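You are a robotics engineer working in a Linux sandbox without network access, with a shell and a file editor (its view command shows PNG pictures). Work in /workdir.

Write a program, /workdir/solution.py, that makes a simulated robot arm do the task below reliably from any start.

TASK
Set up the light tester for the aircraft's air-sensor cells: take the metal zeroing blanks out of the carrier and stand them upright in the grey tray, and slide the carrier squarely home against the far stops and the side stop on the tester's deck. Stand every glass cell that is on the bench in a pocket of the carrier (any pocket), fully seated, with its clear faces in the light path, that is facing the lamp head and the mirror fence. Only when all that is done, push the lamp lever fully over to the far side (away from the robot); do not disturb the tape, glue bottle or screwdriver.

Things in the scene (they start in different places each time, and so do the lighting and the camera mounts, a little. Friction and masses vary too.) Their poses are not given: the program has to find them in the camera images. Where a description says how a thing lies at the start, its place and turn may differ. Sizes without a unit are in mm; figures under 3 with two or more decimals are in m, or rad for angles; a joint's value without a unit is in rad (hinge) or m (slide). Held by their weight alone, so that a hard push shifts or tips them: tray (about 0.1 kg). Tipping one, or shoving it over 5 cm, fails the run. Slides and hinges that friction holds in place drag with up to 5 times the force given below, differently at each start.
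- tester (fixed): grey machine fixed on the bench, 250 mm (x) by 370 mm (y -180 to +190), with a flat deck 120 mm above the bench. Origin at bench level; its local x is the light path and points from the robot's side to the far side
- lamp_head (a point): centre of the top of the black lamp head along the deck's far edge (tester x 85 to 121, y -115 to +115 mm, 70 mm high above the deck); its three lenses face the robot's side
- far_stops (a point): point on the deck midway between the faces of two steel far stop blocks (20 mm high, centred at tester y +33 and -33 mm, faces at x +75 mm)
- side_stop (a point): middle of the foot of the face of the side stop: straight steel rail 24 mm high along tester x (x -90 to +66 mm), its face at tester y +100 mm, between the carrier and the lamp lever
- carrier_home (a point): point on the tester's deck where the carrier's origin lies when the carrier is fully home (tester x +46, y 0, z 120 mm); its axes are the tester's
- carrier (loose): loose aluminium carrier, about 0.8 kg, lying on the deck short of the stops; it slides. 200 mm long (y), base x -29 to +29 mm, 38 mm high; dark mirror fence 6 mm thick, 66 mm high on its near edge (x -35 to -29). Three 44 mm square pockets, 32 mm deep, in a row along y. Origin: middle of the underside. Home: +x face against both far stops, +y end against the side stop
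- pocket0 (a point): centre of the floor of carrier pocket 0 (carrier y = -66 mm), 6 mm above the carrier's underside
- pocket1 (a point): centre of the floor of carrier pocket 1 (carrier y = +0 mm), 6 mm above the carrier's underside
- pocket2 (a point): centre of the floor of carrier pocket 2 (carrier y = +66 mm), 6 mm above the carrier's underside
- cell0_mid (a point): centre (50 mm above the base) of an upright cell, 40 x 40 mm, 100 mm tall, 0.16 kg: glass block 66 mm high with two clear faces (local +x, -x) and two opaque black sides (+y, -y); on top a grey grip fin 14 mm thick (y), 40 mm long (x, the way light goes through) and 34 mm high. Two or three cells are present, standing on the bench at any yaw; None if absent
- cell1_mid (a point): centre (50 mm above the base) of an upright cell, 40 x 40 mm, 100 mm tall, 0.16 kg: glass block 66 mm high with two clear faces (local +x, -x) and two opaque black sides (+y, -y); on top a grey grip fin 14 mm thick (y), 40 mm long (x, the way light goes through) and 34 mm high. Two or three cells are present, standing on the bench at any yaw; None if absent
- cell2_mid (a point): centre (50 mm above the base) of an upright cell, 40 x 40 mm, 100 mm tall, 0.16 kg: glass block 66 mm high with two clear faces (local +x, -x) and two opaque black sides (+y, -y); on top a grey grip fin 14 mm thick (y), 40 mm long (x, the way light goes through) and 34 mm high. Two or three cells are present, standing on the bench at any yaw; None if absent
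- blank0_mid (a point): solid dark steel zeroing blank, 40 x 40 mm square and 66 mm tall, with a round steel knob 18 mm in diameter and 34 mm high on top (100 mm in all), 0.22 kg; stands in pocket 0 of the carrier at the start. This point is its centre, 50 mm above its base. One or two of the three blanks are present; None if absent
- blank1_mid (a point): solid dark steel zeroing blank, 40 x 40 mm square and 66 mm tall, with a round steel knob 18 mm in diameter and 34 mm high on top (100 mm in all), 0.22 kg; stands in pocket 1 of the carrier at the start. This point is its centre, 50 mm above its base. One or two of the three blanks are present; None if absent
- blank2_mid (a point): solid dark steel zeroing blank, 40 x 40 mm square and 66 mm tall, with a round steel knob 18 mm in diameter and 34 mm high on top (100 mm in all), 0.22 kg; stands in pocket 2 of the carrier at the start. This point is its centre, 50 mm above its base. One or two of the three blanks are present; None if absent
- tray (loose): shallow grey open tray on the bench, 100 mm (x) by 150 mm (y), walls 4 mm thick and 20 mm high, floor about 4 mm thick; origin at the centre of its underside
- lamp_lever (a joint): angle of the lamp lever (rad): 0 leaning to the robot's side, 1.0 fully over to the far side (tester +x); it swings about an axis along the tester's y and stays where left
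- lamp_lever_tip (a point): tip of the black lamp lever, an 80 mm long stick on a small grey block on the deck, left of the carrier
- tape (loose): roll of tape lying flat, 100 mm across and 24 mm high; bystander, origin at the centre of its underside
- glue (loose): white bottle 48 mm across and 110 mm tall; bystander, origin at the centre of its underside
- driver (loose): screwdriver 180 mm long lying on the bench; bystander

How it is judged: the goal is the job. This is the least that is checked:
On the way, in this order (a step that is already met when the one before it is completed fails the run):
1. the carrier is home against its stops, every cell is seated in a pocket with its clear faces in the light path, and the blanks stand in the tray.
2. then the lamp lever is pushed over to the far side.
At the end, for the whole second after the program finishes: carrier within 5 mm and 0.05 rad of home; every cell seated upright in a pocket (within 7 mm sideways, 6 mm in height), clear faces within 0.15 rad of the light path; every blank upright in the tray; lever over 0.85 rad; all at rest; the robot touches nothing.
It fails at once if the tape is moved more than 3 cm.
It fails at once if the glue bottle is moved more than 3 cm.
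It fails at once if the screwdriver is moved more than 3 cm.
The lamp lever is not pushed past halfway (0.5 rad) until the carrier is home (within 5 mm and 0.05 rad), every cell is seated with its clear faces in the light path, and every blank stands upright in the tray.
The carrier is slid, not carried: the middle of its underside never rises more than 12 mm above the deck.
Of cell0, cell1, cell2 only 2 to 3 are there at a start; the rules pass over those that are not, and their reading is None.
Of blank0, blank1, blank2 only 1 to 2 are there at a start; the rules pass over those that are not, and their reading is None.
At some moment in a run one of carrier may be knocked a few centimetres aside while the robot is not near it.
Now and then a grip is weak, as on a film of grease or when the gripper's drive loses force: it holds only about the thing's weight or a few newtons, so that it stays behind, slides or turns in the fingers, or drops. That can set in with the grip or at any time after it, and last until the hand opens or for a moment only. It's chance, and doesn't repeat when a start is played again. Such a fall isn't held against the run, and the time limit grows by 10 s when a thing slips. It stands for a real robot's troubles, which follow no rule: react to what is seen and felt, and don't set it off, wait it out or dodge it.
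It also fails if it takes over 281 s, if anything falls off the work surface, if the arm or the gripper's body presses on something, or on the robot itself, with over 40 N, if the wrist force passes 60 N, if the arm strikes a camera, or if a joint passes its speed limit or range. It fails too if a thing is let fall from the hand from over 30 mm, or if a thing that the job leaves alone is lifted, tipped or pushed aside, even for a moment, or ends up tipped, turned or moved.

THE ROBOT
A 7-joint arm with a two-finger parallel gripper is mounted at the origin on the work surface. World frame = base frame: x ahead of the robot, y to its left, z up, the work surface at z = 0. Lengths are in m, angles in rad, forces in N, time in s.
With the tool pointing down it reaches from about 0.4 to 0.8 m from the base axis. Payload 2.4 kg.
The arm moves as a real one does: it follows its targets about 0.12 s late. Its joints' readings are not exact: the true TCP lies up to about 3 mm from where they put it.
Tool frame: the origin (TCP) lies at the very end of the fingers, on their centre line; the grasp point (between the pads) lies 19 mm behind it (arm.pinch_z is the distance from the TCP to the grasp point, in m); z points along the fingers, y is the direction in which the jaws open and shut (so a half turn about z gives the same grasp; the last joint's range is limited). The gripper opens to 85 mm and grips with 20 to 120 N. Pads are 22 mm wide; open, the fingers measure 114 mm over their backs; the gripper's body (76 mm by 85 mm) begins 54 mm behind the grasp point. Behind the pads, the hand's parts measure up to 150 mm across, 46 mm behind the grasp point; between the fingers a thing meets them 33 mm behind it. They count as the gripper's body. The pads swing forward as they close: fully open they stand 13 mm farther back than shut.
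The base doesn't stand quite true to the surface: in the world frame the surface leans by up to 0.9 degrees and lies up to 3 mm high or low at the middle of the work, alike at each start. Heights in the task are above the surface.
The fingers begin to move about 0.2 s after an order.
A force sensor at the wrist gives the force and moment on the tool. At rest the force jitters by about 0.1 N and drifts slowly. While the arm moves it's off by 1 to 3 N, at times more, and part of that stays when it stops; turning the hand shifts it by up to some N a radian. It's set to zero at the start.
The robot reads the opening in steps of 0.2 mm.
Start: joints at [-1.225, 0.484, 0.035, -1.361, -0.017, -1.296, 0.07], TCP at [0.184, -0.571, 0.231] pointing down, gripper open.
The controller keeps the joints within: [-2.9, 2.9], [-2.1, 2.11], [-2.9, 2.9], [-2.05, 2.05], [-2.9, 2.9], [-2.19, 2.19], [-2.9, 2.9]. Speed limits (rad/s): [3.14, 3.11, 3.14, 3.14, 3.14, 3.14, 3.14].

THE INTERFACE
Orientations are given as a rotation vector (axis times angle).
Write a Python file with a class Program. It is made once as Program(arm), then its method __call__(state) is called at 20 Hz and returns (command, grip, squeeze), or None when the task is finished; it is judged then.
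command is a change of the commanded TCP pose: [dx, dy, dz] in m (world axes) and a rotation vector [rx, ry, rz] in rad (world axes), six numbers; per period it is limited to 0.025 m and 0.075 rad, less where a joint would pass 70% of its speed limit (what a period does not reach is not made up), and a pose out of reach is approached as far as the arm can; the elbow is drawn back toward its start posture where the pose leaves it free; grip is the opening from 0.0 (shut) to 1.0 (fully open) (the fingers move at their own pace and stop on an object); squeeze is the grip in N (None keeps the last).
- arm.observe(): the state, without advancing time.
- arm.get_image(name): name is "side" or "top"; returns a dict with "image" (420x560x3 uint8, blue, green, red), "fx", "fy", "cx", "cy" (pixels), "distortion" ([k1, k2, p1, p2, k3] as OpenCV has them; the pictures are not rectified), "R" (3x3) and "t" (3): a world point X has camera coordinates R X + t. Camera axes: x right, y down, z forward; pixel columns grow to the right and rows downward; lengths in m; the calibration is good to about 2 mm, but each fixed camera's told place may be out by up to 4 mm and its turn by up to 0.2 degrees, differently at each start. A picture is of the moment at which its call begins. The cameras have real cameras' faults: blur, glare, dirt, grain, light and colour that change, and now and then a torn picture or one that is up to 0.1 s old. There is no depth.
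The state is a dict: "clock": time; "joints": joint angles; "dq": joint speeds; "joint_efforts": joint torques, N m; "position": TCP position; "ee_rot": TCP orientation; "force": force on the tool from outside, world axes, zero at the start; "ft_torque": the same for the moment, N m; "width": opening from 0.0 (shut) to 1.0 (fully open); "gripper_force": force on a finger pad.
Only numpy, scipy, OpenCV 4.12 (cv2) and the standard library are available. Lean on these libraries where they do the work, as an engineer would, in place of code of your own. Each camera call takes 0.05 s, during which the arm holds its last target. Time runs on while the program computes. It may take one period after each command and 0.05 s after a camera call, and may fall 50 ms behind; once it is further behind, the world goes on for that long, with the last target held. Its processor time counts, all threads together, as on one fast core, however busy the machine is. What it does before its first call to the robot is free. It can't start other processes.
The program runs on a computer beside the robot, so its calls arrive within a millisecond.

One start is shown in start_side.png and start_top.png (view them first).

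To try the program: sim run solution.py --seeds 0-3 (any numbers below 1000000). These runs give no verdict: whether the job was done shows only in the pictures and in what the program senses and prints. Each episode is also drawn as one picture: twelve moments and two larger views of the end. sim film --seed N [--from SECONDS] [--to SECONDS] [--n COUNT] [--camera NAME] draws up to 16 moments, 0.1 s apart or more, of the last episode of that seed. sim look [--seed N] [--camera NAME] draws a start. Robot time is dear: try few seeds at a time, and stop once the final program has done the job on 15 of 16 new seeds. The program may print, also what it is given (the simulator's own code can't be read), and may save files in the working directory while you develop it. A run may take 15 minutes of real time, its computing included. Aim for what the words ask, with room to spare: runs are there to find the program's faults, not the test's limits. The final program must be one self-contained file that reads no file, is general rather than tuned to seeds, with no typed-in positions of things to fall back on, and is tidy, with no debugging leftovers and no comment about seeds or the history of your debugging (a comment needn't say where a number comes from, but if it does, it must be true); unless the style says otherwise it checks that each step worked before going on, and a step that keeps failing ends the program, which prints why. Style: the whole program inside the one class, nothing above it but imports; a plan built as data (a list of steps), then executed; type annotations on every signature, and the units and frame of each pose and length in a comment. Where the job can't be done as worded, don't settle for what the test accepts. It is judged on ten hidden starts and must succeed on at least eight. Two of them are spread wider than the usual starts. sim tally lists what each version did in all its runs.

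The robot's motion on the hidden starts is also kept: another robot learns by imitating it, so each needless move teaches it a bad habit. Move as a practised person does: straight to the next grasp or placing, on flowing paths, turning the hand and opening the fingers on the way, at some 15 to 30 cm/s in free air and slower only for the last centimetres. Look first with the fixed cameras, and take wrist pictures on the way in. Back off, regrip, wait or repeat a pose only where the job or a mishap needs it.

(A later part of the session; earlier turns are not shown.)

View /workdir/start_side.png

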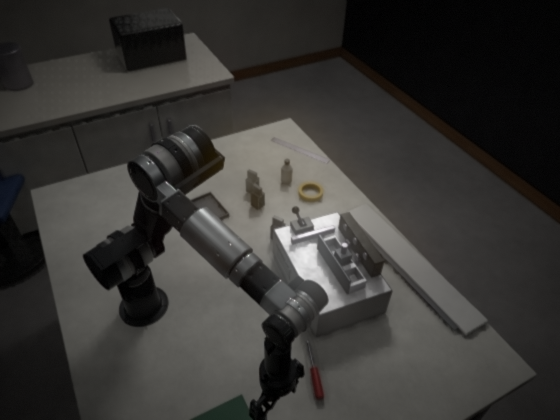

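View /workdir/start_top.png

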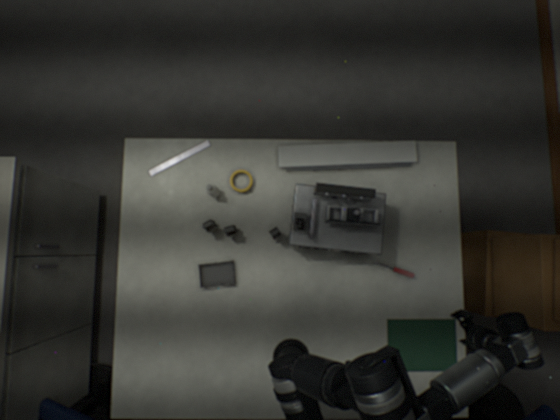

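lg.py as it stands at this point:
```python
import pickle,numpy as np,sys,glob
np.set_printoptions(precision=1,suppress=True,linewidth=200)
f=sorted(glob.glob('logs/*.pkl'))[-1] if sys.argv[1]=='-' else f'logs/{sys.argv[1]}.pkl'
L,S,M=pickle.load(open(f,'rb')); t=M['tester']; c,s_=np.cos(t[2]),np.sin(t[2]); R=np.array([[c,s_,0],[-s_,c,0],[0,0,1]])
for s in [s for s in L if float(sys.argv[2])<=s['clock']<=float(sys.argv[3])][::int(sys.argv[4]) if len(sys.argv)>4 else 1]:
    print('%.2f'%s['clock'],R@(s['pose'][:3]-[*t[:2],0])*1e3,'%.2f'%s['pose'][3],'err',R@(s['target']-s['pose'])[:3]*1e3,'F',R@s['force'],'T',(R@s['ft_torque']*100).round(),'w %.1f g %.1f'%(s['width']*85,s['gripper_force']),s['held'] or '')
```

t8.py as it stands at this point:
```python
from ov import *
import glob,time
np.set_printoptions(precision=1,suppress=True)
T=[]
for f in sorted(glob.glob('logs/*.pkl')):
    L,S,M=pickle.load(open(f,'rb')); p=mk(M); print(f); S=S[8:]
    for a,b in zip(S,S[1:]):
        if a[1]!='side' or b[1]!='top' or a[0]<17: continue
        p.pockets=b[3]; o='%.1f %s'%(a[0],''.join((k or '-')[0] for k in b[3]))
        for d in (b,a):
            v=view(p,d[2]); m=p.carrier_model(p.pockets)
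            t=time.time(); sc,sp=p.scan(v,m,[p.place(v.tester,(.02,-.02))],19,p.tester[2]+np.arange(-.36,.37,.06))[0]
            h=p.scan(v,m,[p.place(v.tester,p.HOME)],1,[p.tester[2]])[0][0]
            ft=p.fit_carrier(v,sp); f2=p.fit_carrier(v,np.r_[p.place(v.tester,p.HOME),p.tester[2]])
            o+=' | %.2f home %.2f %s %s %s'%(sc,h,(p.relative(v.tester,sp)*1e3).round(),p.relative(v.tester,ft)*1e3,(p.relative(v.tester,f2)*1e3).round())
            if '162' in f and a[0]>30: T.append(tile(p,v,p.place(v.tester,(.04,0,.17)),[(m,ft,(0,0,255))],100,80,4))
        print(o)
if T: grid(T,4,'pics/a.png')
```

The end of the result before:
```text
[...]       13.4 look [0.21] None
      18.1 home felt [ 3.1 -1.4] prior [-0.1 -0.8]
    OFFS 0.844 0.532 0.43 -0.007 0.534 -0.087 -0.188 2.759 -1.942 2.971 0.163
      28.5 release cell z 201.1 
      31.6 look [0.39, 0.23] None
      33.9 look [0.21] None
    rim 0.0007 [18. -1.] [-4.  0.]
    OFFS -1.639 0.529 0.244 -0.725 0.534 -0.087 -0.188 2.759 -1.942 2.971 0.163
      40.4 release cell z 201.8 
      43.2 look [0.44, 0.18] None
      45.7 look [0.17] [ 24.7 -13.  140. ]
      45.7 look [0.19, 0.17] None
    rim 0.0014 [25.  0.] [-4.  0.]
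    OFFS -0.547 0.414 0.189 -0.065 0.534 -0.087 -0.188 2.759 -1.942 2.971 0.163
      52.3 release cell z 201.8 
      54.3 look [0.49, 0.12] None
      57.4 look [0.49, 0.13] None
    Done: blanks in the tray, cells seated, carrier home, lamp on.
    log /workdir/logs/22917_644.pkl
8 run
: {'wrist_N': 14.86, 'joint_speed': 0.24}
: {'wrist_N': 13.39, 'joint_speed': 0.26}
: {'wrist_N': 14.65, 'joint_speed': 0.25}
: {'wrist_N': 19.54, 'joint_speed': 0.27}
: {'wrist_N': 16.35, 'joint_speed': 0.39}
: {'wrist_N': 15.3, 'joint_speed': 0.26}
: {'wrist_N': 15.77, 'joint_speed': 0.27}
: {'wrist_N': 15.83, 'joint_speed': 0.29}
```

```bash
cd /workdir; mkdir -p old; mv logs/22648* old/; sed -i "s/if '162' in f and a\[0\]>30/if '644' in f and a[0]>20/; s/a\[1\]!='side' or b\[1\]!='top'/a[1]!='top' or b[1]!='side'/; s/for d in (b,a)/for d in (a,b)/" t8.py; python3 t8.py; ls pics | tail -5; python3 lg.py 22917_644 25.5 28.6 2
```

View /workdir/pics/a.png

```text
logs/22851_146.pkl
17.4 --- | 0.61 home 0.00 [  -6.  -41. -120.] [  -8.5  -41.3 -133.9] [43. -8. 35.] | 0.36 home 0.01 [  -9.  -47. -120.] [  -3.   -40.7 -132.6] [ 48.  -2. -12.]
27.2 --- | 0.55 home 0.56 [50.  1.  0.] [46.6  2.3 -3.7] [47.  2. -4.] | 0.47 home 0.49 [49. -1.  0.] [53.6  2.9  1.2] [54.  3.  1.]
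37.4 --c | 0.45 home 0.42 [ 49.   1. -60.] [ 46.9   1.8 -11.3] [ 47.   2. -12.] | 0.47 home 0.48 [47. -4.  0.] [53.4  2.6  4.7] [53.  3.  5.]
46.9 -cc | 0.43 home 0.25 [ 52. -26.   0.] [ 54.3 -19.9  -6.1] [47.  1. -8.] | 0.45 home 0.45 [47. -4.  0.] [53.3  2.7 -1.2] [53.  3. -2.]
50.0 -cc | 0.44 home 0.38 [ 52. -26.   0.] [ 53.9 -20.7  -5.4] [47.  1. -8.] | 0.44 home 0.44 [47. -4.  0.] [53.3  3.   2.3] [53.  3. -2.]
logs/22851_157.pkl
19.7 --- | 0.59 home 0.63 [49.  1.  0.] [49.4 -1.3 -4.3] [49. -1. -4.] | 0.46 home 0.49 [49. -1.  0.] [50.6  9.2  3.7] [51. 10.  3.]
29.1 --c | 0.54 home 0.56 [48.  0.  0.] [49.6 -1.2 -5.8] [50. -1. -5.] | 0.41 home 0.42 [48. -1.  0.] [50.7 10.9  4.2] [51. 13.  1.]
37.8 -cc | 0.47 home 0.48 [48.  0.  0.] [49.7 -1.1 -3.8] [50. -1. -3.] | 0.34 home 0.36 [47. -5.  0.] [50.5  7.9  7.2] [51. 13.  1.]
40.9 -cc | 0.47 home 0.46 [48.  0.  0.] [49.4 -1.   1.4] [49. -1.  2.] | 0.36 home 0.38 [47. -5.  0.] [50.6  8.7  6.3] [51. 14. -0.]
logs/22851_596.pkl
26.5 --- | 0.49 home 0.45 [48.  3.  0.] [46.7  0.9  3.8] [47.  1.  3.] | 0.65 home 0.66 [48.  1.  0.] [53.4 -2.  -1. ] [53. -2. -1.]
37.0 c-- | 0.38 home 0.31 [ 40.   1. -60.] [ 43.    0.5 -43.4] [47.  0. 25.] | 0.58 home 0.60 [46. -3.  0.] [53.3 -3.7 16.4] [53. -4. 16.]
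47.5 c-c | 0.41 home 0.30 [36.  1.  0.] [37.9 -0.  -6.3] [47. -0. 16.] | 0.56 home 0.60 [49. -4.  0.] [53.6 -4.5  8.1] [54. -4.  8.]
56.1 ccc | 0.51 home 0.24 [36.  1.  0.] [38.  -0.1 -8. ] [48. -1.  9.] | 0.41 home 0.44 [46. -3.  0.] [53.4 -3.5  3.8] [53. -4.  3.]
59.3 ccc | 0.48 home 0.25 [36.  1.  0.] [37.9 -0.  -4.6] [48. -0. 10.] | 0.41 home 0.45 [46. -3.  0.] [53.4 -3.6  2.6] [53. -4.  2.]
logs/22851_713.pkl
20.5 --- | 0.62 home 0.00 [ 20. -16. -60.] [ 19.5 -17.  -72.1] [ 36.  -3. -63.] | 0.63 home 0.00 [ 19. -15. -60.] [ 15.4 -13.3 -78.3] [40. -0. 59.]
30.9 --- | 0.50 home 0.52 [46.  0.  0.] [46.5 -0.7 -5.2] [47. -1. -5.] | 0.61 home 0.65 [47.  3.  0.] [43.7  2.7 -9.8] [ 44.   3. -10.]
42.5 c-- | 0.48 home 0.47 [50.  0. 60.] [47.7 -1.  16.7] [48. -1. 16.] | 0.47 home 0.48 [45. -1.  0.] [44.2  2.2  2.4] [44.  2.  2.]
54.5 c-c | 0.47 home 0.45 [54.  0.  0.] [48.8 -0.9  0.6] [49. -1.  1.] | 0.40 home 0.42 [45. -1.  0.] [44.6  2.  -6.8] [45.  2. -7.]
63.5 ccc | 0.53 home 0.35 [54.  0.  0.] [50.8 -0.2 -7.6] [50. -0. -3.] | 0.33 home 0.33 [46. -5.  0.] [44.8  2.8 -6.6] [45.  3. -7.]
66.6 ccc | 0.42 home 0.26 [54.  0.  0.] [50.8 -0.5 -8.7] [51. -1. -7.] | 0.33 home 0.34 [46. -5.  0.] [44.8  2.8 -6.8] [45.  3. -7.]
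logs/22893_857.pkl
17.3 --- | 0.57 home 0.02 [ 18. -40. -60.] [ 17.1 -43.2 -42.6] [45. -5. -5.] | 0.48 home 0.13 [ 16. -47.   0.] [ 21.6 -35.4 -26.4] [45.  0. -7.]
26.7 --- | 0.53 home 0.55 [45.  1.  0.] [46.7  0.2  7. ] [47.  0.  6.] | 0.41 home 0.47 [45. -2.  0.] [51.8  9.1 11.5] [52.  9. 12.]
36.2 --c | 0.47 home 0.49 [49.  1.  0.] [47.7 -0.4  3.4] [48. -0.  4.] | 0.37 home 0.41 [48. -3.  0.] [52.7  9.   8.1] [53. 11.  8.]
46.4 -cc | 0.48 home 0.44 [ 52.   0. -60.] [ 49.2  -1.4 -13.2] [ 49.  -1. -12.] | 0.28 home 0.30 [48. -9.  0.] [53.1 -2.2 -4.1] [53. 12.  9.]
49.4 -cc | 0.48 home 0.43 [ 52.   0. -60.] [ 49.3  -1.4 -12.9] [ 49.  -1. -10.] | 0.28 home 0.30 [48. -9.  0.] [53.1 -2.2 -3.8] [53. 12. 10.]
logs/22901_640.pkl
20.7 --- | 0.56 home 0.56 [48.  4.  0.] [46.1  1.4 -1.3] [46.  1. -1.] | 0.49 home 0.50 [47. -2.  0.] [45.8  0.1 35.8] [45.  0. 28.]
29.9 --c | 0.43 home 0.38 [ 51.  -1. -60.] [ 46.8   0.7 -10.7] [ 47.   1. -11.] | 0.42 home 0.43 [47. -2.  0.] [45.1  0.9 46.6] [45.  1. 56.]
38.1 -cc | 0.37 home 0.30 [ 51. -25.   0.] [ 54.5 -21.2 -11.9] [ 47.   0. -10.] | 0.39 home 0.40 [47. -7.  0.] [60.   0.5  2.9] [47.  2. 96.]
41.2 -cc | 0.40 home 0.31 [ 51. -25.   0.] [ 55.  -21.4  -7.9] [ 48.  -0. -13.] | 0.37 home 0.38 [47. -7.  0.] [55.  -1.5 13.1] [ 47.   2. 105.]
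logs/22910_965.pkl
18.0 --- | 0.73 home 0.02 [  4. -46. 120.] [  5.2 -47.6 112.3] [42.  0. 51.] | 0.32 home 0.03 [  3. -63. 120.] [  6.8 -62.4 104.8] [45.  7. 95.]
27.5 --- | 0.51 home 0.52 [49.  1.  0.] [46.7  1.9  1.3] [47.  2.  1.] | 0.32 home 0.26 [ 43. -14.   0.] [ 48.3 -21.2 -16.2] [56. -0.  3.]
36.7 --c | 0.49 home 0.47 [ 52.   1. -60.] [ 47.6   1.1 -14.6] [47.  1. -8.] | 0.32 home 0.28 [ 43. -14.   0.] [ 44.5 -18.3 -75.8] [56.  2. 11.]
45.7 -cc | 0.60 home 0.58 [52.  1.  0.] [ 49.8   1.4 -17.9] [ 49.   1. -15.] | 0.32 home 0.30 [46. -6.  0.] [56.7 -0.5 -1.8] [52.  3. 63.]
48.8 -cc | 0.51 home 0.46 [52.  1.  0.] [ 49.7   1.1 -18.7] [ 49.   1. -16.] | 0.34 home 0.32 [46. -6.  0.] [56.5 -1.6 -7.2] [55.  0. 21.]
logs/22917_644.pkl
21.4 --- | 0.40 home 0.42 [49.  1.  0.] [48.   0.2 -1.9] [48.  0. -2.] | 0.35 home 0.36 [ 46. -14.   0.] [ 44.5 -13.8   4. ] [45. -0.  3.]
31.6 c-- | 0.43 home 0.39 [48.  0. 60.] [44.7  0.7  5.6] [45.  1.  6.] | 0.28 home 0.23 [42. -8.  0.] [40.5 -1.8 -1.4] [41. -0. -0.]
43.2 c-c | 0.46 home 0.44 [52.  1.  0.] [46.9  0.3 20.4] [46.  0. 15.] | 0.28 home 0.18 [ 26. -13. 120.] [ 27.4  -7.3 111.9] [42. -1. 10.]
45.7 c-c | 0.27 home 0.19 [ 40.  -1. 240.] [ 37.9   0.1 277.3] [48.  1. 26.] | 0.28 home 0.17 [ 26. -13. 120.] [ 27.1  -7.4 112.6] [42. -2. 11.]
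54.3 ccc | 0.53 home 0.49 [53. -3.  0.] [49.6 -0.3  7.8] [48. -0. 18.] | 0.27 home 0.12 [ 29. -14. 120.] [ 27.3  -8.2 167. ] [43.  1. 13.]
57.4 ccc | 0.54 home 0.49 [53. -3.  0.] [49.3 -0.3  1.6] [48. -0. 16.] | 0.27 home 0.13 [ 29. -14. 120.] [ 28.7  -7.8 156.3] [43.  1. 11.]
m_side1.png
m_top0.png
m_top1.png
part_0_1.png
part_1_1.png
25.52 [ 48.8 -66.7 241.6] -0.19 err [ 0.3 -0.7 -4.8] F [ 1.3  0.6 -1.6] T [-0.  2.  1.] w 13.3 g 27.6 cell
25.62 [ 48.9 -66.7 238.1] -0.19 err [ 0.2 -0.7 -3.3] F [ 1.8  1.3 -1.6] T [-1.  2.  1.] w 13.3 g 27.6 cell
25.73 [ 49.4 -67.1 236.9] -0.19 err [-0.3 -0.3 -3.9] F [ 1.8  1.3 -0.9] T [-1.  0.  0.] w 13.3 g 27.6 cell
25.82 [ 49.3 -67.3 234.9] -0.19 err [-0.3 -0.1 -4. ] F [ 1.6  1.1 -1. ] T [-0.  1.  1.] w 13.3 g 27.6 cell
25.93 [ 49.2 -67.4 232.7] -0.19 err [-0.1  0.  -3.6] F [ 1.8  1.1 -1.3] T [-0.  1.  1.] w 13.3 g 27.6 cell
26.02 [ 49.1 -67.5 230.5] -0.19 err [-0.   0.1 -6.4] F [ 1.7  0.9 -1.5] T [-0.  2. -0.] w 13.3 g 27.6 cell
26.12 [ 49.3 -67.5 227.5] -0.19 err [-0.2  0.1 -9.3] F [ 1.7  1.1 -1.1] T [-1.  1.  1.] w 13.3 g 27.6 cell
26.23 [ 49.2 -67.5 222.1] -0.19 err [-0.1  0.1 -9.8] F [ 1.8  0.6 -1.1] T [-0.  2.  0.] w 13.3 g 27.6 cell
26.32 [ 48.9 -67.4 216. ] -0.19 err [ 0.1  0.1 -9.2] F [ 1.8  1.  -1. ] T [-0.  1.  0.] w 13.3 g 27.6 cell
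26.43 [ 48.9 -67.4 210.1] -0.19 err [ 0.2  0.1 -4.9] F [ 1.7  0.8 -1.4] T [-1.  1.  0.] w 13.3 g 27.6 cell
26.52 [ 48.7 -67.4 206.1] -0.19 err [ 0.4  0.  -2.1] F [ 1.7  1.  -1.7] T [-1.  2.  0.] w 13.3 g 27.6 cell
26.62 [ 48.9 -67.4 204.7] -0.19 err [ 0.1  0.1 -1.8] F [ 1.6  0.8 -1.3] T [-1.  1.  0.] w 13.3 g 27.6 cell
26.73 [ 49.1 -67.5 203.8] -0.19 err [-0.1  0.1 -2.2] F [ 1.7  1.1 -1.4] T [-0.  1.  1.] w 13.3 g 27.6 cell
26.82 [ 49.1 -67.5 202.7] -0.19 err [-0.   0.1 -2.2] F [ 1.8  1.1 -1.4] T [-1.  1.  1.] w 13.3 g 27.6 cell
26.93 [ 49.1 -67.5 201.4] -0.19 err [ 0.   0.1 -2.1] F [ 1.7  1.1 -1.5] T [-0.  2.  1.] w 13.3 g 27.6 cell
27.02 [ 49.4 -67.4 201. ] -0.19 err [-0.3 -0.   1.8] F [-0.2  2.9 12.6] T [25. 33. -2.] w 12.1 g 101.3 cell
27.12 [ 49.3 -67.4 201.1] -0.19 err [-0.2 -0.   1.8] F [2.3 1.2 1.7] T [  1. -10.   1.] w 12.1 g 99.5 cell
27.23 [ 48.8 -67.5 201.1] -0.19 err [0.3 0.  1.8] F [ 2.1  0.9 -0.4] T [-2. -6.  1.] w 12.1 g 99.2 cell
27.32 [ 48.5 -67.5 201.3] -0.19 err [0.6 0.1 1.6] F [ 1.8  1.  -1.4] T [-1.  1.  0.] w 12.1 g 98.9 cell
27.43 [ 48.6 -67.5 201.7] -0.19 err [0.5 0.1 1.1] F [ 1.9  1.  -1.4] T [-1.  2. -0.] w 12.1 g 98.9 cell
27.52 [ 48.8 -67.5 202.2] -0.19 err [0.6 0.1 0.7] F [ 1.7  1.1 -1.6] T [-0.  2.  1.] w 12.1 g 98.9 cell
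27.62 [ 48.9 -67.5 202.5] -0.19 err [0.7 0.1 0.4] F [ 2.   0.8 -1.5] T [-1.  2.  0.] w 12.1 g 98.9 cell
27.73 [ 49.1 -67.5 202.6] -0.19 err [0.7 0.1 0.3] F [ 1.7  0.8 -1.5] T [-0.  2. -0.] w 12.1 g 98.9 cell
27.82 [ 49.5 -67.5 202.8] -0.19 err [0.7 0.1 0. ] F [ 1.7  1.  -1.5] T [-1.  2.  0.] w 12.1 g 98.9 cell
27.93 [ 49.7 -67.5 203. ] -0.19 err [ 1.   0.1 -0.2] F [ 1.2  1.  -1.7] T [ 0. 18. -1.] w 12.1 g 98.9 cell
28.02 [ 49.9 -67.5 203.3] -0.19 err [ 1.4  0.1 -0.4] F [-0.1  1.1 -1.9] T [ 1. 45. -2.] w 12.1 g 98.8 cell
28.12 [ 50.  -67.5 203.5] -0.19 err [ 1.7  0.1 -0.7] F [-1.4  1.2 -1.9] T [ 3. 77. -4.] w 12.1 g 98.8 cell
28.23 [ 50.4 -67.6 203.5] -0.19 err [-0.5  0.1 -0.9] F [-3.   1.1 -0.4] T [  3. 113.   3.] w 12.1 g 99.0 cell
28.32 [ 50.3 -67.7 203.3] -0.19 err [-1.   0.2 -2. ] F [-2.3  1.1 -0.5] T [ 2. 92.  2.] w 12.1 g 99.0 cell
28.43 [ 50.1 -67.7 202. ] -0.19 err [-1.   0.2 -1.2] F [-0.9  1.  -1.1] T [-2. 59.  3.] w 12.1 g 99.0 cell
28.52 [ 50.  -67.5 201.1] -0.19 err [-0.9  0.1 -0.2] F [0.6 1.1 0.8] T [-7. 30.  2.] w 12.1 g 99.4
```

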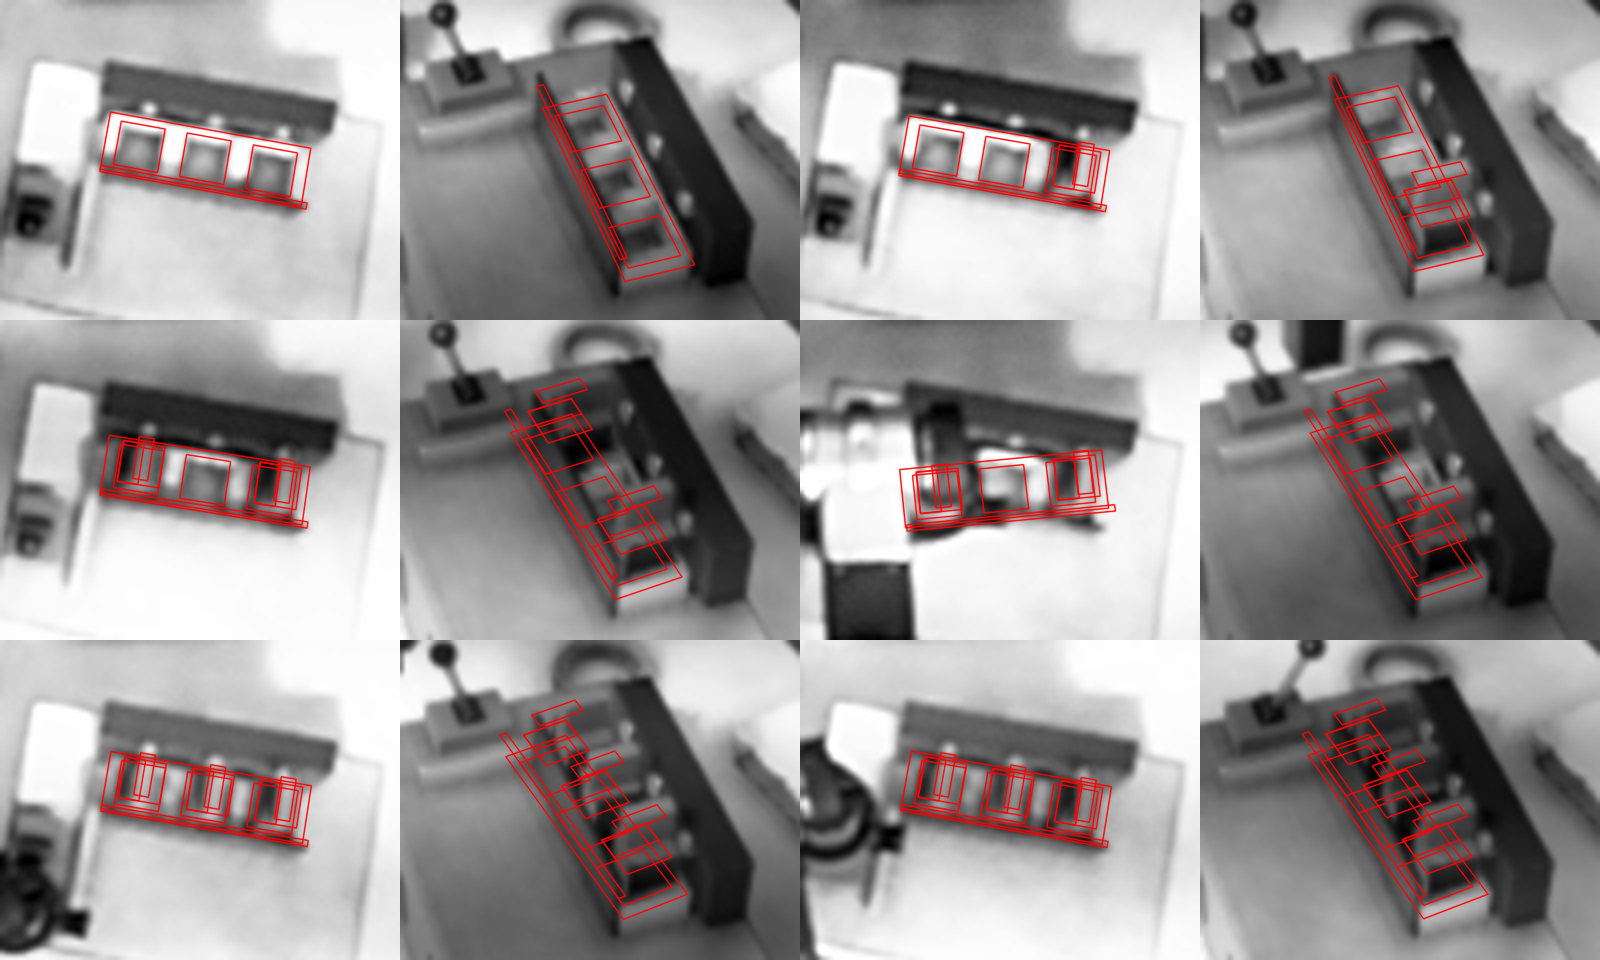

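```bash
cd /workdir && cat -n solution.py | sed -n 1,480p
```

```bash
cd /workdir && cat -n solution.py | sed -n '481,$p'
```

```bash
cd /workdir && ls; cat ed.py mkdev.py off.py ov.py lg.py t8.py; sim tally
```

```text
     1	import itertools
     2	from collections import Counter, deque
     3	from collections.abc import Callable, Generator, Iterable, Sequence
     4	from dataclasses import dataclass
     5	from typing import Any
     6	
     7	import cv2
     8	import numpy as np
     9	from scipy.ndimage import maximum_filter
    10	from scipy.optimize import least_squares
    11	from scipy.spatial.transform import Rotation
    12	
    13	
    14	class Program:
    15	    """Sets up the light tester: blanks out, carrier home, cells in, lamp lever over.
    16	
    17	    Units are m, rad, N and s, except in the box models, which are in mm.
    18	    The bench frame is the world frame leaned so that the bench top is z = 0.
    19	    A "spot" is a thing's (x, y, yaw) in the bench frame as the top camera has it.
    20	    A "pose" is the TCP's (x, y, z, yaw, pitch) in the bench frame as the arm has it; at pitch 0
    21	    the fingers point down, and the jaws move across the yaw direction.
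    22	    """
    23	
    24	    Motion = Generator[None, None, Any]  # runs for one control period per yield
    25	    Leg = tuple[np.ndarray, float, float]  # pose, speed (m/s), radius (m) of the corner at its end
    26	
    27	    class Mishap(Exception):
    28	        """A step did not work; the message says why."""
    29	
    30	    @dataclass
    31	    class View:
    32	        """An undistorted picture."""
    33	
    34	        grey: np.ndarray
    35	        matrix: np.ndarray  # 3 x 4, bench frame (m) to pixels
    36	        detail: np.ndarray  # per pixel: slopes and curvature of the log brightness
    37	        tester: np.ndarray  # the tester's spot as this camera has it
    38	
    39	    @dataclass
    40	    class Fit:
    41	        """A box model fitted to a picture."""
    42	
    43	        spot: np.ndarray
    44	        sun: np.ndarray | None  # shadow's run per unit height, bench frame (x, y)
    45	        explained: float  # share of the whole window's edge energy that the model explains
    46	        likeness: float  # 0 to 2: how well edges and fine detail agree on the thing itself
    47	
    48	    @dataclass(eq=False)
    49	    class Thing:
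    50	        """A cell or blank that is loose: neither where the job wants it nor in the hand."""
    51	
    52	        kind: str
    53	        spot: np.ndarray  # if lying, the yaw points from its base to its fin or knob
    54	        ground: float = 0.  # height of what it rests on, m
    55	        lying: bool = False
    56	        gripped: bool = False
    57	
    58	    # ---- Box models. A row is x0, x1, y0, y1, z0, z1 (mm, the thing's own frame, z above the
    59	    # bench), the shade of the top and of the sides against the ground, and 1 for a hollow.
    60	    TESTER = np.array([
    61	        (-125, 125, -180, 190, 0, 118, -.35, -.5, 0),  # housing
    62	        (-121, 121, -176, 186, 119, 120, -.1, -.3, 0),  # deck
    63	        (75, 85, -48, -18, 120, 140, -.5, -.6, 0),  # far stops
    64	        (75, 85, 18, 48, 120, 140, -.5, -.6, 0),
    65	        (-90, 66, 100, 112, 120, 144, -.1, -.4, 0),  # side stop
    66	        (-64, 6, 120, 186, 120, 141, -.4, -.5, 0),  # lever block
    67	        (-44, -16, 138, 172, 141, 153, -.75, -.75, 0),  # lever bearing
    68	        (85, 121, -115, 115, 120, 190, -.75, -.7, 0)])  # lamp head
    69	    CARRIER = np.array([
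    70	        (-29, 29, -100, 100, 120, 158, .05, -.3, 0),
    71	        (-22, 22, -88, -44, 126, 158, -.25, -.45, 1),
    72	        (-22, 22, -22, 22, 126, 158, -.25, -.45, 1),
    73	        (-22, 22, 44, 88, 126, 158, -.25, -.45, 1),
    74	        (-35, -29, -100, 100, 120, 186, -.6, -.65, 0)])  # mirror fence
    75	    TRAY = np.array([
    76	        (-50, 50, -75, 75, 0, 20, -.6, -.6, 0),
    77	        (-46, 46, -71, 71, 4, 20, -.45, -.65, 1)])
    78	    CELL = np.array([
    79	        (-20, 20, -20, 20, 0, 66, -.77, -.66, 0),
    80	        (-20, 20, 0, 20, 66, 66, -.77, -.66, 0),  # one shoulder, shaded apart from the other
    81	        (-20, 20, -7, 7, 66, 100, -.45, -.72, 0)])
    82	    BLANK = np.array([
    83	        (-20, 20, -20, 20, 0, 66, -.65, -.75, 0),
    84	        (-8, 8, -8, 8, 66, 100, 0, -.5, 0)])
    85	    LYING = {
    86	        "cell": (np.array([(-50, 16, -20, 20, 0, 40, -.8, -.6, 0), (16, 50, -20, 20, 13, 27, -.45, -.7, 0)]),
    87	                 np.array([(16, 50, -7, 7, 0, 40, -.45, -.7, 0), (-50, 16, -20, 20, 0, 40, -.75, -.7, 0),
    88	                           (-42, 8, -14, 14, 40, 40, -.5, -.5, 0)])),
    89	        "blank": (np.array([(16, 50, -8, 8, 11, 29, -.3, -.5, 0), (-50, 16, -20, 20, 0, 40, -.7, -.75, 0)]),)}
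    90	    BOTTLE = np.array([
    91	        (-23, 23, -13, 13, 0, 75, -.3, -.4, 0),
    92	        (-13, 13, -23, 23, 0, 75, -.3, -.4, 0),
    93	        (-19, 19, -19, 19, 0, 80, -.3, -.4, 0),
    94	        (-9, 9, -9, 9, 80, 110, -.55, -.55, 0)])
    95	    NOTHING = np.empty((0, 9))
    96	    SHADOW = -.38  # shade of a cast shadow
    97	    CORNERS = np.array(list(itertools.product((0, 1), repeat=3)))
    98	    FACES = np.array([(1, 5, 7, 3), (4, 6, 7, 5), (0, 1, 3, 2),  # top, +x, -x
    99	                      (2, 3, 7, 6), (0, 4, 5, 1), (0, 2, 6, 4)])  # +y, -y, bottom
   100	
   101	    # ---- The bench top in the world frame, measured by touching it with the fingertips.
   102	    BENCH_LEAN = Rotation.from_rotvec((-.0005, -.0096, 0))  # rad
   103	    BENCH_ORIGIN = np.array((0, 0, -.0038))  # m
   104	
   105	    # ---- Lengths in m; heights are above the bench.
   106	    HOME = np.array((.046, 0))  # carrier's origin when home, tester frame
   107	    POCKETS = (-.066, 0., .066)  # y in the carrier frame
   108	    DECK, POCKET_FLOOR, POCKET_RIM, TRAY_FLOOR = .12, .126, .158, .004
   109	    HOLD = .075  # TCP above the base of a thing held by its fin or knob
   110	    HANDLE = {"cell": .014, "blank": .018}  # thickness between the jaws
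   111	    FINGER_PLAY = np.array((.011, .0088))  # shut fingers to a pocket's walls, carrier frame
   112	    CELL_PLAY = np.array((.002, .002))  # a cell to a pocket's walls, carrier frame
   113	    OVER_BENCH, OVER_TESTER = .13, .26  # heights that clear all that stands there
   114	    LEVER_PIVOT = np.array((-.03, .155, .155))  # tester frame
   115	    SAG = .02  # how far it can slide down and still be held
   116	    BODY = .04  # width of a cell's or blank's block
   117	    JAW_SPAN = .085
   118	    SENSOR = .185  # force sensor to TCP
   119	    INNER_REACH = .43  # least distance from the base axis for travel
   120	    UP = np.array((0, 0, 1, 0, 0))  # added to a pose, raises it
   121	    LEAN = .44  # rad, of the hand when it takes a fallen thing
   122	
   123	    # ---- Speeds (m/s), acceleration (m/s^2), period (s), forces (N).
   124	    TRAVEL, NEAR, CAREFUL, TOUCH = .28, .12, .03, .012
   125	    ACCELERATION = .9
   126	    PERIOD = .05
   127	    SQUEEZE, HARD_SQUEEZE = 20., 100.
   128	    FIRM = 9.  # more than it takes to slide the full carrier
   129	    TRIES = 4
   130	
   131	    def __init__(self, arm: Any) -> None:
   132	        cv2.setNumThreads(1)
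   133	        self.arm = arm
   134	        self.state: dict[str, Any] = {}
   135	        self.target = np.zeros(5)  # commanded pose
   136	        self.sent: tuple[np.ndarray, Rotation] | None = None  # last command, world frame
   137	        self.opening = self.JAW_SPAN  # commanded gap between the pads, m
   138	        self.next_opening: float | None = None  # gap to take up on the next travel, m
   139	        self.squeeze = self.SQUEEZE
   140	        self.slid = False  # whether the held thing has been felt to slide in the fingers
   141	        self.held: str | None = None  # kind of the thing in the hand
   142	        self.origin: Program.Thing | None = None  # how that thing stood before it was taken
   143	        self.lost: Program.Thing | None = None  # a thing to look for, and its last known place
   144	        self.forces: deque[np.ndarray] = deque(maxlen=9)  # latest wrist forces, world axes, N
   145	        self.free_force = np.zeros(3)  # baseline of the wrist force, world axes, N
   146	        self.lenses: dict[str, tuple[np.ndarray, np.ndarray]] = {}  # undistortion maps
   147	
   148	        self.tester = self.carrier = self.tray = np.zeros(3)  # spots
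   149	        self.tester_from_side = np.zeros(3)  # the tester's spot as the side camera has it
   150	        self.loose: list[Program.Thing] = []
   151	        self.pockets: list[str | None] = [None] * 3  # kind of the thing in each pocket
   152	        self.in_tray: list[np.ndarray] = []  # spots of the blanks that stand in the tray
   153	        self.sun: np.ndarray | None = None
   154	        self.shift = np.zeros(2)  # arm's (x, y) minus the top camera's, bench frame, m
   155	        self.first_view: Program.View | None = None
   156	        self.homed = self.lamp_on = False
   157	        self.job = self.work()
   158	
   159	    def __call__(self, state: dict[str, Any]) -> tuple[np.ndarray, float, float] | None:
   160	        self.state = state
   161	        self.forces.append(state["force"])
   162	        if self.sent is None:
   163	            self.sent = state["position"], Rotation.from_rotvec(state["ee_rot"])
   164	            self.target = self.pose()
   165	        try:
   166	            next(self.job)
   167	        except StopIteration:
   168	            return None
   169	        position = self.BENCH_LEAN.apply(self.target[:3]) + self.BENCH_ORIGIN
   170	        turn = self.BENCH_LEAN * Rotation.from_euler("ZYX", (*self.target[3:], np.pi))
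   171	        command = np.r_[position - self.sent[0], (turn * self.sent[1].inv()).as_rotvec()]
   172	        self.sent = position, turn
   173	        return command, self.opening / self.JAW_SPAN, self.squeeze
   174	
   175	    # ------------------------------------------------------------------ the plan
   176	
   177	    def make_plan(self) -> list[tuple[Callable[..., Motion], tuple]]:
   178	        """What is left to do, as a list of (step, arguments)."""
   179	        fallen = [thing for thing in self.loose if thing.lying]
   180	        if fallen:
   181	            return [(self.stand_up, (fallen[0],))]
   182	        plan: list[tuple[Callable[..., Program.Motion], tuple]] = []
   183	        cells = [thing for thing in self.loose if thing.kind == "cell"]
   184	        # The middle pocket is filled last, so that its cell is a handle for a knocked carrier.
   185	        free = [i for i in (0, 2, 1) if self.pockets[i] != "cell"]
   186	        if self.held == "blank":
   187	            plan += [(self.stand_in_tray, ())]
   188	        elif self.held == "cell":
   189	            plan += [(self.seat_cell, (free.pop(-1 - len(cells)),))]
   190	        for blank in (thing for thing in self.loose if thing.kind == "blank"):
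   191	            plan += [(self.pick_up, (blank,)), (self.stand_in_tray, ())]
   192	        for pocket in (i for i in range(3) if self.pockets[i] == "blank"):
   193	            plan += [(self.take_from_pocket, (pocket,)), (self.stand_in_tray, ())]
   194	        if not self.homed and "cell" not in self.pockets and self.held != "cell":
   195	            plan += [(self.home_empty_carrier, ())]
   196	        for cell, pocket in zip(cells, free[len(free) - len(cells):]):
   197	            plan += [(self.pick_up, (cell,)), (self.seat_cell, (pocket,))]
   198	        return plan + [(self.home_full_carrier, ()), (self.switch_on, ())]
   199	
   200	    def work(self) -> Motion:
   201	        """Looks, then runs the plan; after a mishap it looks again and plans the rest anew."""
   202	        failures: Counter[str] = Counter()
   203	        while not (self.lamp_on and self.homed):
   204	            name = "look"
   205	            try:
   206	                if self.first_view is None:
   207	                    self.survey()
   208	                else:
   209	                    yield from self.recover()
   210	                for step, arguments in self.make_plan():
   211	                    name = step.__name__
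   212	                    yield from step(*arguments)
   213	            except self.Mishap as mishap:
   214	                failures[name] += 1
   215	                print(f"{self.state['clock']:.1f} s, {name}: {mishap}")
   216	                if failures[name] >= self.TRIES:
   217	                    print(f"Stopping: {name} has failed {self.TRIES} times.")
   218	                    return
   219	        print("Done: blanks in the tray, cells seated, carrier home, lamp on.")
   220	
   221	    # ------------------------------------------------------------------ the steps
   222	
   223	    def take_from_pocket(self, pocket: int) -> Motion:
   224	        """Goes to the carrier and grips the blank or cell that stands in a pocket."""
   225	        kind = self.pockets[pocket]
   226	        self.next_opening = self.HANDLE[kind] + .028
   227	        yield from self.visit_carrier(pocket, self.POCKET_FLOOR + self.HOLD)
   228	        self.pockets[pocket] = None
   229	        spot = np.r_[self.place(self.carrier, (0, self.POCKETS[pocket])), self.carrier[2]]
   230	        yield from self.grasp(self.Thing(kind, spot, self.POCKET_FLOOR))
   231	
   232	    def pick_up(self, thing: Thing) -> Motion:
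   233	        """Goes to an upright loose thing and grips its fin or knob."""
   234	        cramped = self.near_tester(thing.spot[:2], .085)
   235	        self.next_opening = self.HANDLE[thing.kind] + (.024 if cramped else .038)
   236	        symmetry = np.pi if thing.kind == "cell" else np.pi / 2
   237	        yaw = self.nearest_yaw(thing.spot[2], self.tester[2] + .2, symmetry)
   238	        self.loose.remove(thing)
   239	        self.lost = self.origin = thing
   240	        yield from self.travel(self.at(thing.spot, (0, 0), thing.ground + self.HOLD, yaw))
   241	        yield from self.grasp(thing, look=thing.kind == "cell" and not self.near_tester(thing.spot[:2], .03))
   242	
   243	    def stand_in_tray(self) -> Motion:
   244	        """Stands the held blank in the tray."""
   245	        places = [np.r_[self.place(self.tray, (0, y)), self.tray[2]] for y in (.034, -.034)]
   246	        place = max(places, key=lambda p: min((np.hypot(*(p - other)[:2]) for other in self.in_tray), default=0))
   247	        yield from self.put_down(place, self.TRAY_FLOOR, np.pi / 2)
   248	        self.in_tray.append(place)
   249	        before = self.carrier
   250	        yield from self.release(look=True)
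   251	        # The closing jaws drew the carrier to where the arm has it, which shows the camera's error.
   252	        drawn = self.relative(before, self.carrier)
   253	        if np.hypot(*drawn[:2]) < .011 and not self.homed:
   254	            error = drawn[1] + np.clip(drawn[1], -self.CELL_PLAY[1], self.CELL_PLAY[1])
   255	            self.shift = self.shift - self.turned((0, error), before[2])
   256	
   257	    def home_empty_carrier(self) -> Motion:
   258	        """Slides the carrier home with the shut fingers in its middle pocket."""
   259	        self.next_opening = 0.
   260	        yield from self.visit_carrier(1, self.POCKET_RIM + .004)
   261	        if (yield from self.move([(self.at_height(self.POCKET_RIM - .018), self.CAREFUL, 0)], self.landed())):
   262	            # The fingers are on a wall between pockets: aim to the side where they tipped the wrist.
   263	            side = yield from self.feel_contact(0.)
   264	            self.shift = self.shift - self.turned((0, .005 * np.sign(side[1])), self.target[3])
   265	            raise self.Mishap("the fingers landed on the carrier")
   266	        felt = yield from self.slide_home(self.FINGER_PLAY)
   267	        self.shift = felt - self.carrier[:2]
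   268	
   269	    def seat_cell(self, pocket: int) -> Motion:
   270	        """Carries the held cell to a pocket and seats it."""
   271	        yield from self.visit_carrier(pocket, self.POCKET_RIM + self.HOLD + .005)
   272	        if not (yield from self.insert()):
   273	            if self.origin.ground == 0:
   274	                yield from self.put_down(self.origin.spot, 0, np.pi)
   275	                yield from self.release()
   276	                self.lost = self.origin
   277	            raise self.Mishap("the cell does not go into its pocket")
   278	        self.pockets[pocket] = "cell"
   279	        if pocket == 1 and not self.homed:
   280	            yield from self.slide_by_cell()
   281	        else:
   282	            yield from self.release()
   283	
   284	    def home_full_carrier(self) -> Motion:
   285	        """Slides the carrier back home by its middle cell, if it has been knocked aside."""
   286	        if self.homed:
   287	            return
   288	        if self.pockets[1] != "cell":
   289	            raise self.Mishap("there is no cell in the middle pocket to slide the carrier by")
   290	        yield from self.take_from_pocket(1)
   291	        yield from self.slide_by_cell()
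   292	
   293	    def switch_on(self) -> Motion:
   294	        """Pushes the lamp lever over, checking before and after that the carrier is home."""
   295	        def behind_ball(angle: float, gap: float = 0.) -> np.ndarray:
   296	            """The pose with the fingers' side `gap` (m) short of the ball at a lever angle (rad)."""
   297	            x, y, z = self.LEVER_PIVOT + .08 * np.array((np.sin(angle - .5), 0, np.cos(angle - .5)))
   298	            return self.at(self.tester, (x - .022 - gap, y), z - .014, self.tester[2])
   299	
   300	        def check_carrier() -> None:
   301	            self.see_carrier()
   302	            if not self.homed:
   303	                raise self.Mishap("the carrier has been knocked aside")
   304	
   305	        clear = behind_ball(1, .02) + .06 * self.UP
   306	        if self.lamp_on:
   307	            yield from self.travel(clear)
   308	        else:
   309	            self.next_opening = 0.
   310	            yield from self.travel(behind_ball(0, .011))
   311	            check_carrier()
   312	            arc = [(behind_ball(angle), .04 if angle < .1 else .08, .005) for angle in (0, .05, .3, .5, .7, .9)]
   313	            self.mark_force()
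   314	            if (yield from self.move(arc, self.bumped(40.))):
   315	                raise self.Mishap("the lever does not move")
   316	            # The lever's own drag is the baseline for feeling its end stop.
   317	            self.mark_force()
   318	            end = yield from self.press(self.turned((1, 0), self.tester[2]), .025)
   319	            if end is None:
   320	                raise self.Mishap("the lever did not meet its end stop")
   321	            self.lamp_on = True
   322	            yield from self.move([(behind_ball(1, .012), self.NEAR, .01), (clear, self.NEAR, 0)])
   323	        check_carrier()
   324	
   325	    def stand_up(self, thing: Thing) -> Motion:
   326	        """Takes a fallen thing with the hand leaning one way and stands it on a clear patch of the
   327	        bench with the hand leaning the other way."""
   328	        def holding(spot: np.ndarray, height: float, yaw: float, pitch: float) -> np.ndarray:
   329	            """The pose that has the grasp point at `height` (m) over `spot`."""
   330	            tip = -self.arm.pinch_z * np.array((np.sin(pitch), np.cos(pitch)))
   331	            return self.at(np.r_[spot[:2], yaw], (tip[0], 0), height + tip[1], yaw) + (0, 0, 0, 0, pitch)
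   332	
   333	        patch = self.clear_patch()
   334	        yaw = self.nearest_yaw(thing.spot[2], np.arctan2(thing.spot[1], thing.spot[0]), np.pi)
   335	        sense = np.sign(np.cos(yaw - thing.spot[2]))
   336	        grip = holding(self.place(thing.spot, (-.007, 0)), thing.ground + .027, yaw, sense * self.LEAN)
   337	        self.loose.remove(thing)
   338	        self.lost, self.origin, self.next_opening = thing, thing, .066
   339	        yield from self.travel(grip + .045 * self.UP)
   340	        if (yield from self.move([(grip, self.CAREFUL, 0)], self.landed())):
   341	            raise self.Mishap(f"the fingers landed beside the fallen {thing.kind}")
   342	        yield from self.grasp(thing)
   343	        # The hand leans along the circle round the robot's base, where the wrist has most freedom.
   344	        yaw = self.nearest_yaw(patch[2] + (np.pi if sense > 0 else 0), np.arctan2(patch[1], patch[0]), 2 * np.pi)
   345	        down = holding(patch, .043, yaw, sense * (self.LEAN - np.pi / 2))
   346	        above = np.r_[down[:2], .2, yaw, 0]
   347	        yield from self.move(self.route(above) + [(above, self.TRAVEL, .04), (down + .04 * self.UP, self.TRAVEL, 0)])
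   348	        yield from self.lower(down[2])
   349	        yield from self.release()
   350	        self.lost = self.Thing(thing.kind, patch)
   351	        back = self.target + np.r_[self.turned((.045, 0), patch[2]), .025, 0, 0]
   352	        yield from self.move([(back, self.NEAR, .02), (back + .09 * self.UP, self.TRAVEL, .03), (above, self.TRAVEL, 0)])
   353	
   354	    def recover(self) -> Motion:
   355	        """Moves out of the cameras' way and finds the carrier and any lost thing again."""
   356	        if self.held is None and (self.gap() > .004 or self.lost is not None) and self.opening == 0:
   357	            self.opening, self.squeeze = min(self.gap() + .02, self.JAW_SPAN), self.SQUEEZE
   358	            yield from self.pause(7)
   359	        left, right = self.at(self.tester, (-.05, .45), .2, 0), self.at(self.tester, (-.05, -.1), .29, 0)
   360	        lookouts = [left, right]
   361	        if self.lost is not None and not self.near_tester(self.lost.spot[:2], .02) and self.lost.spot[1] > self.tester[1]:
   362	            lookouts.reverse()
   363	        for lookout in lookouts:
   364	            yield from self.travel(lookout + (self.HOLD if self.held else 0) * self.UP, self.TRAVEL)
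   365	            yield from self.pause(3)
   366	            if self.lost is None:
   367	                self.see_carrier()
   368	            if self.lost is None or self.find_lost(carrier_in_sight=lookout is left):
   369	                self.lost = None
   370	                return
   371	        others = self.pockets.count("cell") + sum(thing.kind == "cell" for thing in self.loose)
   372	        if self.lost is self.origin and self.lost.kind == "cell" and not self.lost.gripped and others >= 2:
   373	            print("What was taken for a third cell is not one.")
   374	            self.lost = None
   375	        else:
   376	            raise self.Mishap(f"the {self.lost.kind} is not to be found")
   377	
   378	    # ------------------------------------------------------------------ parts of steps
   379	
   380	    def visit_carrier(self, pocket: int, height: float) -> Motion:
   381	        """Travels to `height` (m) over a pocket, with a last glance on the way in case of a knock.
   382	        With a thing that has slid down in the fingers, it stops that much higher."""
   383	        def goal() -> np.ndarray:
   384	            sag = self.SAG if self.held and self.slid else 0.
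   385	            return self.at(self.carrier, (0, self.POCKETS[pocket]), height + sag, self.carrier[2])
   386	
   387	        def near() -> bool:
   388	            x, y, _ = self.relative(self.carrier, self.pose()[:3])
   389	            return bool(np.hypot(x, y) < (.2 if y < -.1 else .13))
   390	
   391	        due, aim = not near(), goal()
   392	
   393	        def changed() -> bool:
   394	            nonlocal due
   395	            if due and near():
   396	                due = False
   397	                if self.glance():
   398	                    self.see_carrier()
   399	                return not np.allclose(aim, goal())
   400	            return False
   401	
   402	        if (yield from self.travel(aim, watch=changed)):
   403	            yield from self.travel(goal())
   404	
   405	    def slide_home(self, play: np.ndarray) -> Motion:
   406	        """Slides the carrier home with what is in its middle pocket, which has `play` (m) to the
   407	        walls. Returns the carrier's origin as the arm felt it (bench frame x, y in m)."""
   408	        yaw = self.tester[2]
   409	        offset = np.maximum(self.HOME + play - (.008, .007), self.relative(self.tester, self.carrier)[:2])
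   410	        short = self.at(self.tester, offset, self.target[2] + .001, yaw)
   411	        self.mark_force()
   412	        yield from self.move([(short, .07, 0)], self.bumped(20.))
   413	        corner = np.zeros(2)
   414	        for axis in self.turned((1, 0), yaw), self.turned((0, 1), yaw):
   415	            contact = yield from self.press(axis, .03)
   416	            if contact is None:
   417	                raise self.Mishap("the carrier did not meet its stop")
   418	            corner += axis * (contact[:2] @ axis)
   419	        felt, home = corner - self.turned(play, yaw), self.place(self.tester, self.HOME)
   420	        self.target[:2] = corner - self.turned((.0015, .0015), yaw)
   421	        yield from self.pause(2)
   422	        if self.turned(felt - self.shift - home, -yaw).min() < -.014:
   423	            raise self.Mishap("the carrier stuck short of home")
   424	        self.carrier, self.homed = np.r_[home, yaw], True
   425	        return felt
   426	
   427	    def slide_by_cell(self) -> Motion:
   428	        """Slides the carrier home by the held cell in its middle pocket, and lets go."""
   429	        # Seated, the cell cannot be lost; a hard grip keeps it from turning between the pads.
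   430	        self.pockets[1], self.held, self.squeeze = "cell", None, self.HARD_SQUEEZE
   431	        yield from self.pause(4)
   432	        yield from self.slide_home(self.CELL_PLAY)
   433	        yield from self.release()
   434	
   435	    def insert(self) -> Motion:
   436	        """Lowers the held cell into the pocket below; returns whether it went in. Each landing on
   437	        the rim narrows down where the pocket is, and the next try is at the likeliest place."""
   438	        rim, floor, aim = self.POCKET_RIM + self.HOLD, self.POCKET_FLOOR + self.HOLD, self.target.copy()
   439	        grid = np.stack(np.meshgrid(*[np.arange(-20, 21) * .0005] * 2, indexing="ij"), -1)  # hand frame, m
   440	        spread = (.0025, .0012) if self.homed else (.003, .0025)
   441	        belief = (1 + ((grid / spread) ** 2).sum(-1) / 3) ** -2.5
   442	        offset = np.zeros(2)
   443	        for attempt in range(9):
   444	            legs = [(self.at_height(rim - .004), .02, 0), (self.at_height(floor + .005), .03 if self.slid else .06, 0),
   445	                    (self.at_height(floor - .005), self.TOUCH, 0)]
   446	            yield from self.move(legs, self.landed())
   447	            if self.pose()[2] < rim - .011:
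   448	                if abs(offset[1]) > .003 or abs(offset[0]) > .005:
   449	                    self.homed = False
   450	                if not self.homed:
   451	                    self.carrier = self.carrier + np.r_[self.turned(offset * (.5, 1), aim[3]), 0]
   452	                return True
   453	            contact = yield from self.feel_contact(self.HOLD)
   454	            if attempt == 1 and self.glance():
   455	                raise self.Mishap("the carrier has been knocked aside")
   456	            # The rim bears on the side of the cell that is away from the pocket.
   457	            side = np.sign(offset - grid) * (abs(offset - grid) > self.CELL_PLAY)
   458	            reach = side @ contact - np.where(abs(side).sum(-1) == 1, .017, 0)
   459	            belief = belief * np.where(side.any(-1), np.exp(-.5 * (np.minimum(reach, 0) / .009) ** 2) + .04, .02)
   460	            offset = grid.reshape(-1, 2)[np.argmax(cv2.blur(belief, (7, 7)))]
   461	            print("rim", (self.pose()[2] - rim).round(4), (contact * 1e3).round(), offset * 1e3)
   462	            above = np.r_[aim[:2] + self.turned(offset, aim[3]), self.target[2], aim[3:]]
   463	            yield from self.move([(above, self.CAREFUL, 0)])
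   464	            yield
   465	        return False
   466	
   467	    def feel_contact(self, below: float) -> Motion:
   468	        """Lifts off a contact `below` (m) the TCP, and returns where it was (hand frame x, y in m)."""
   469	        def average() -> Program.Motion:
   470	            samples = []
   471	            for _ in range(3):
   472	                yield
   473	                samples.append(np.r_[self.state["force"], self.state["ft_torque"]])
   474	            return np.mean(samples, axis=0)
   475	
   476	        self.target[2] -= .0007
   477	        yield from self.pause(2)
   478	        loaded = yield from average()
   479	        self.target[2] += .003
   480	        yield from self.pause(4)
```

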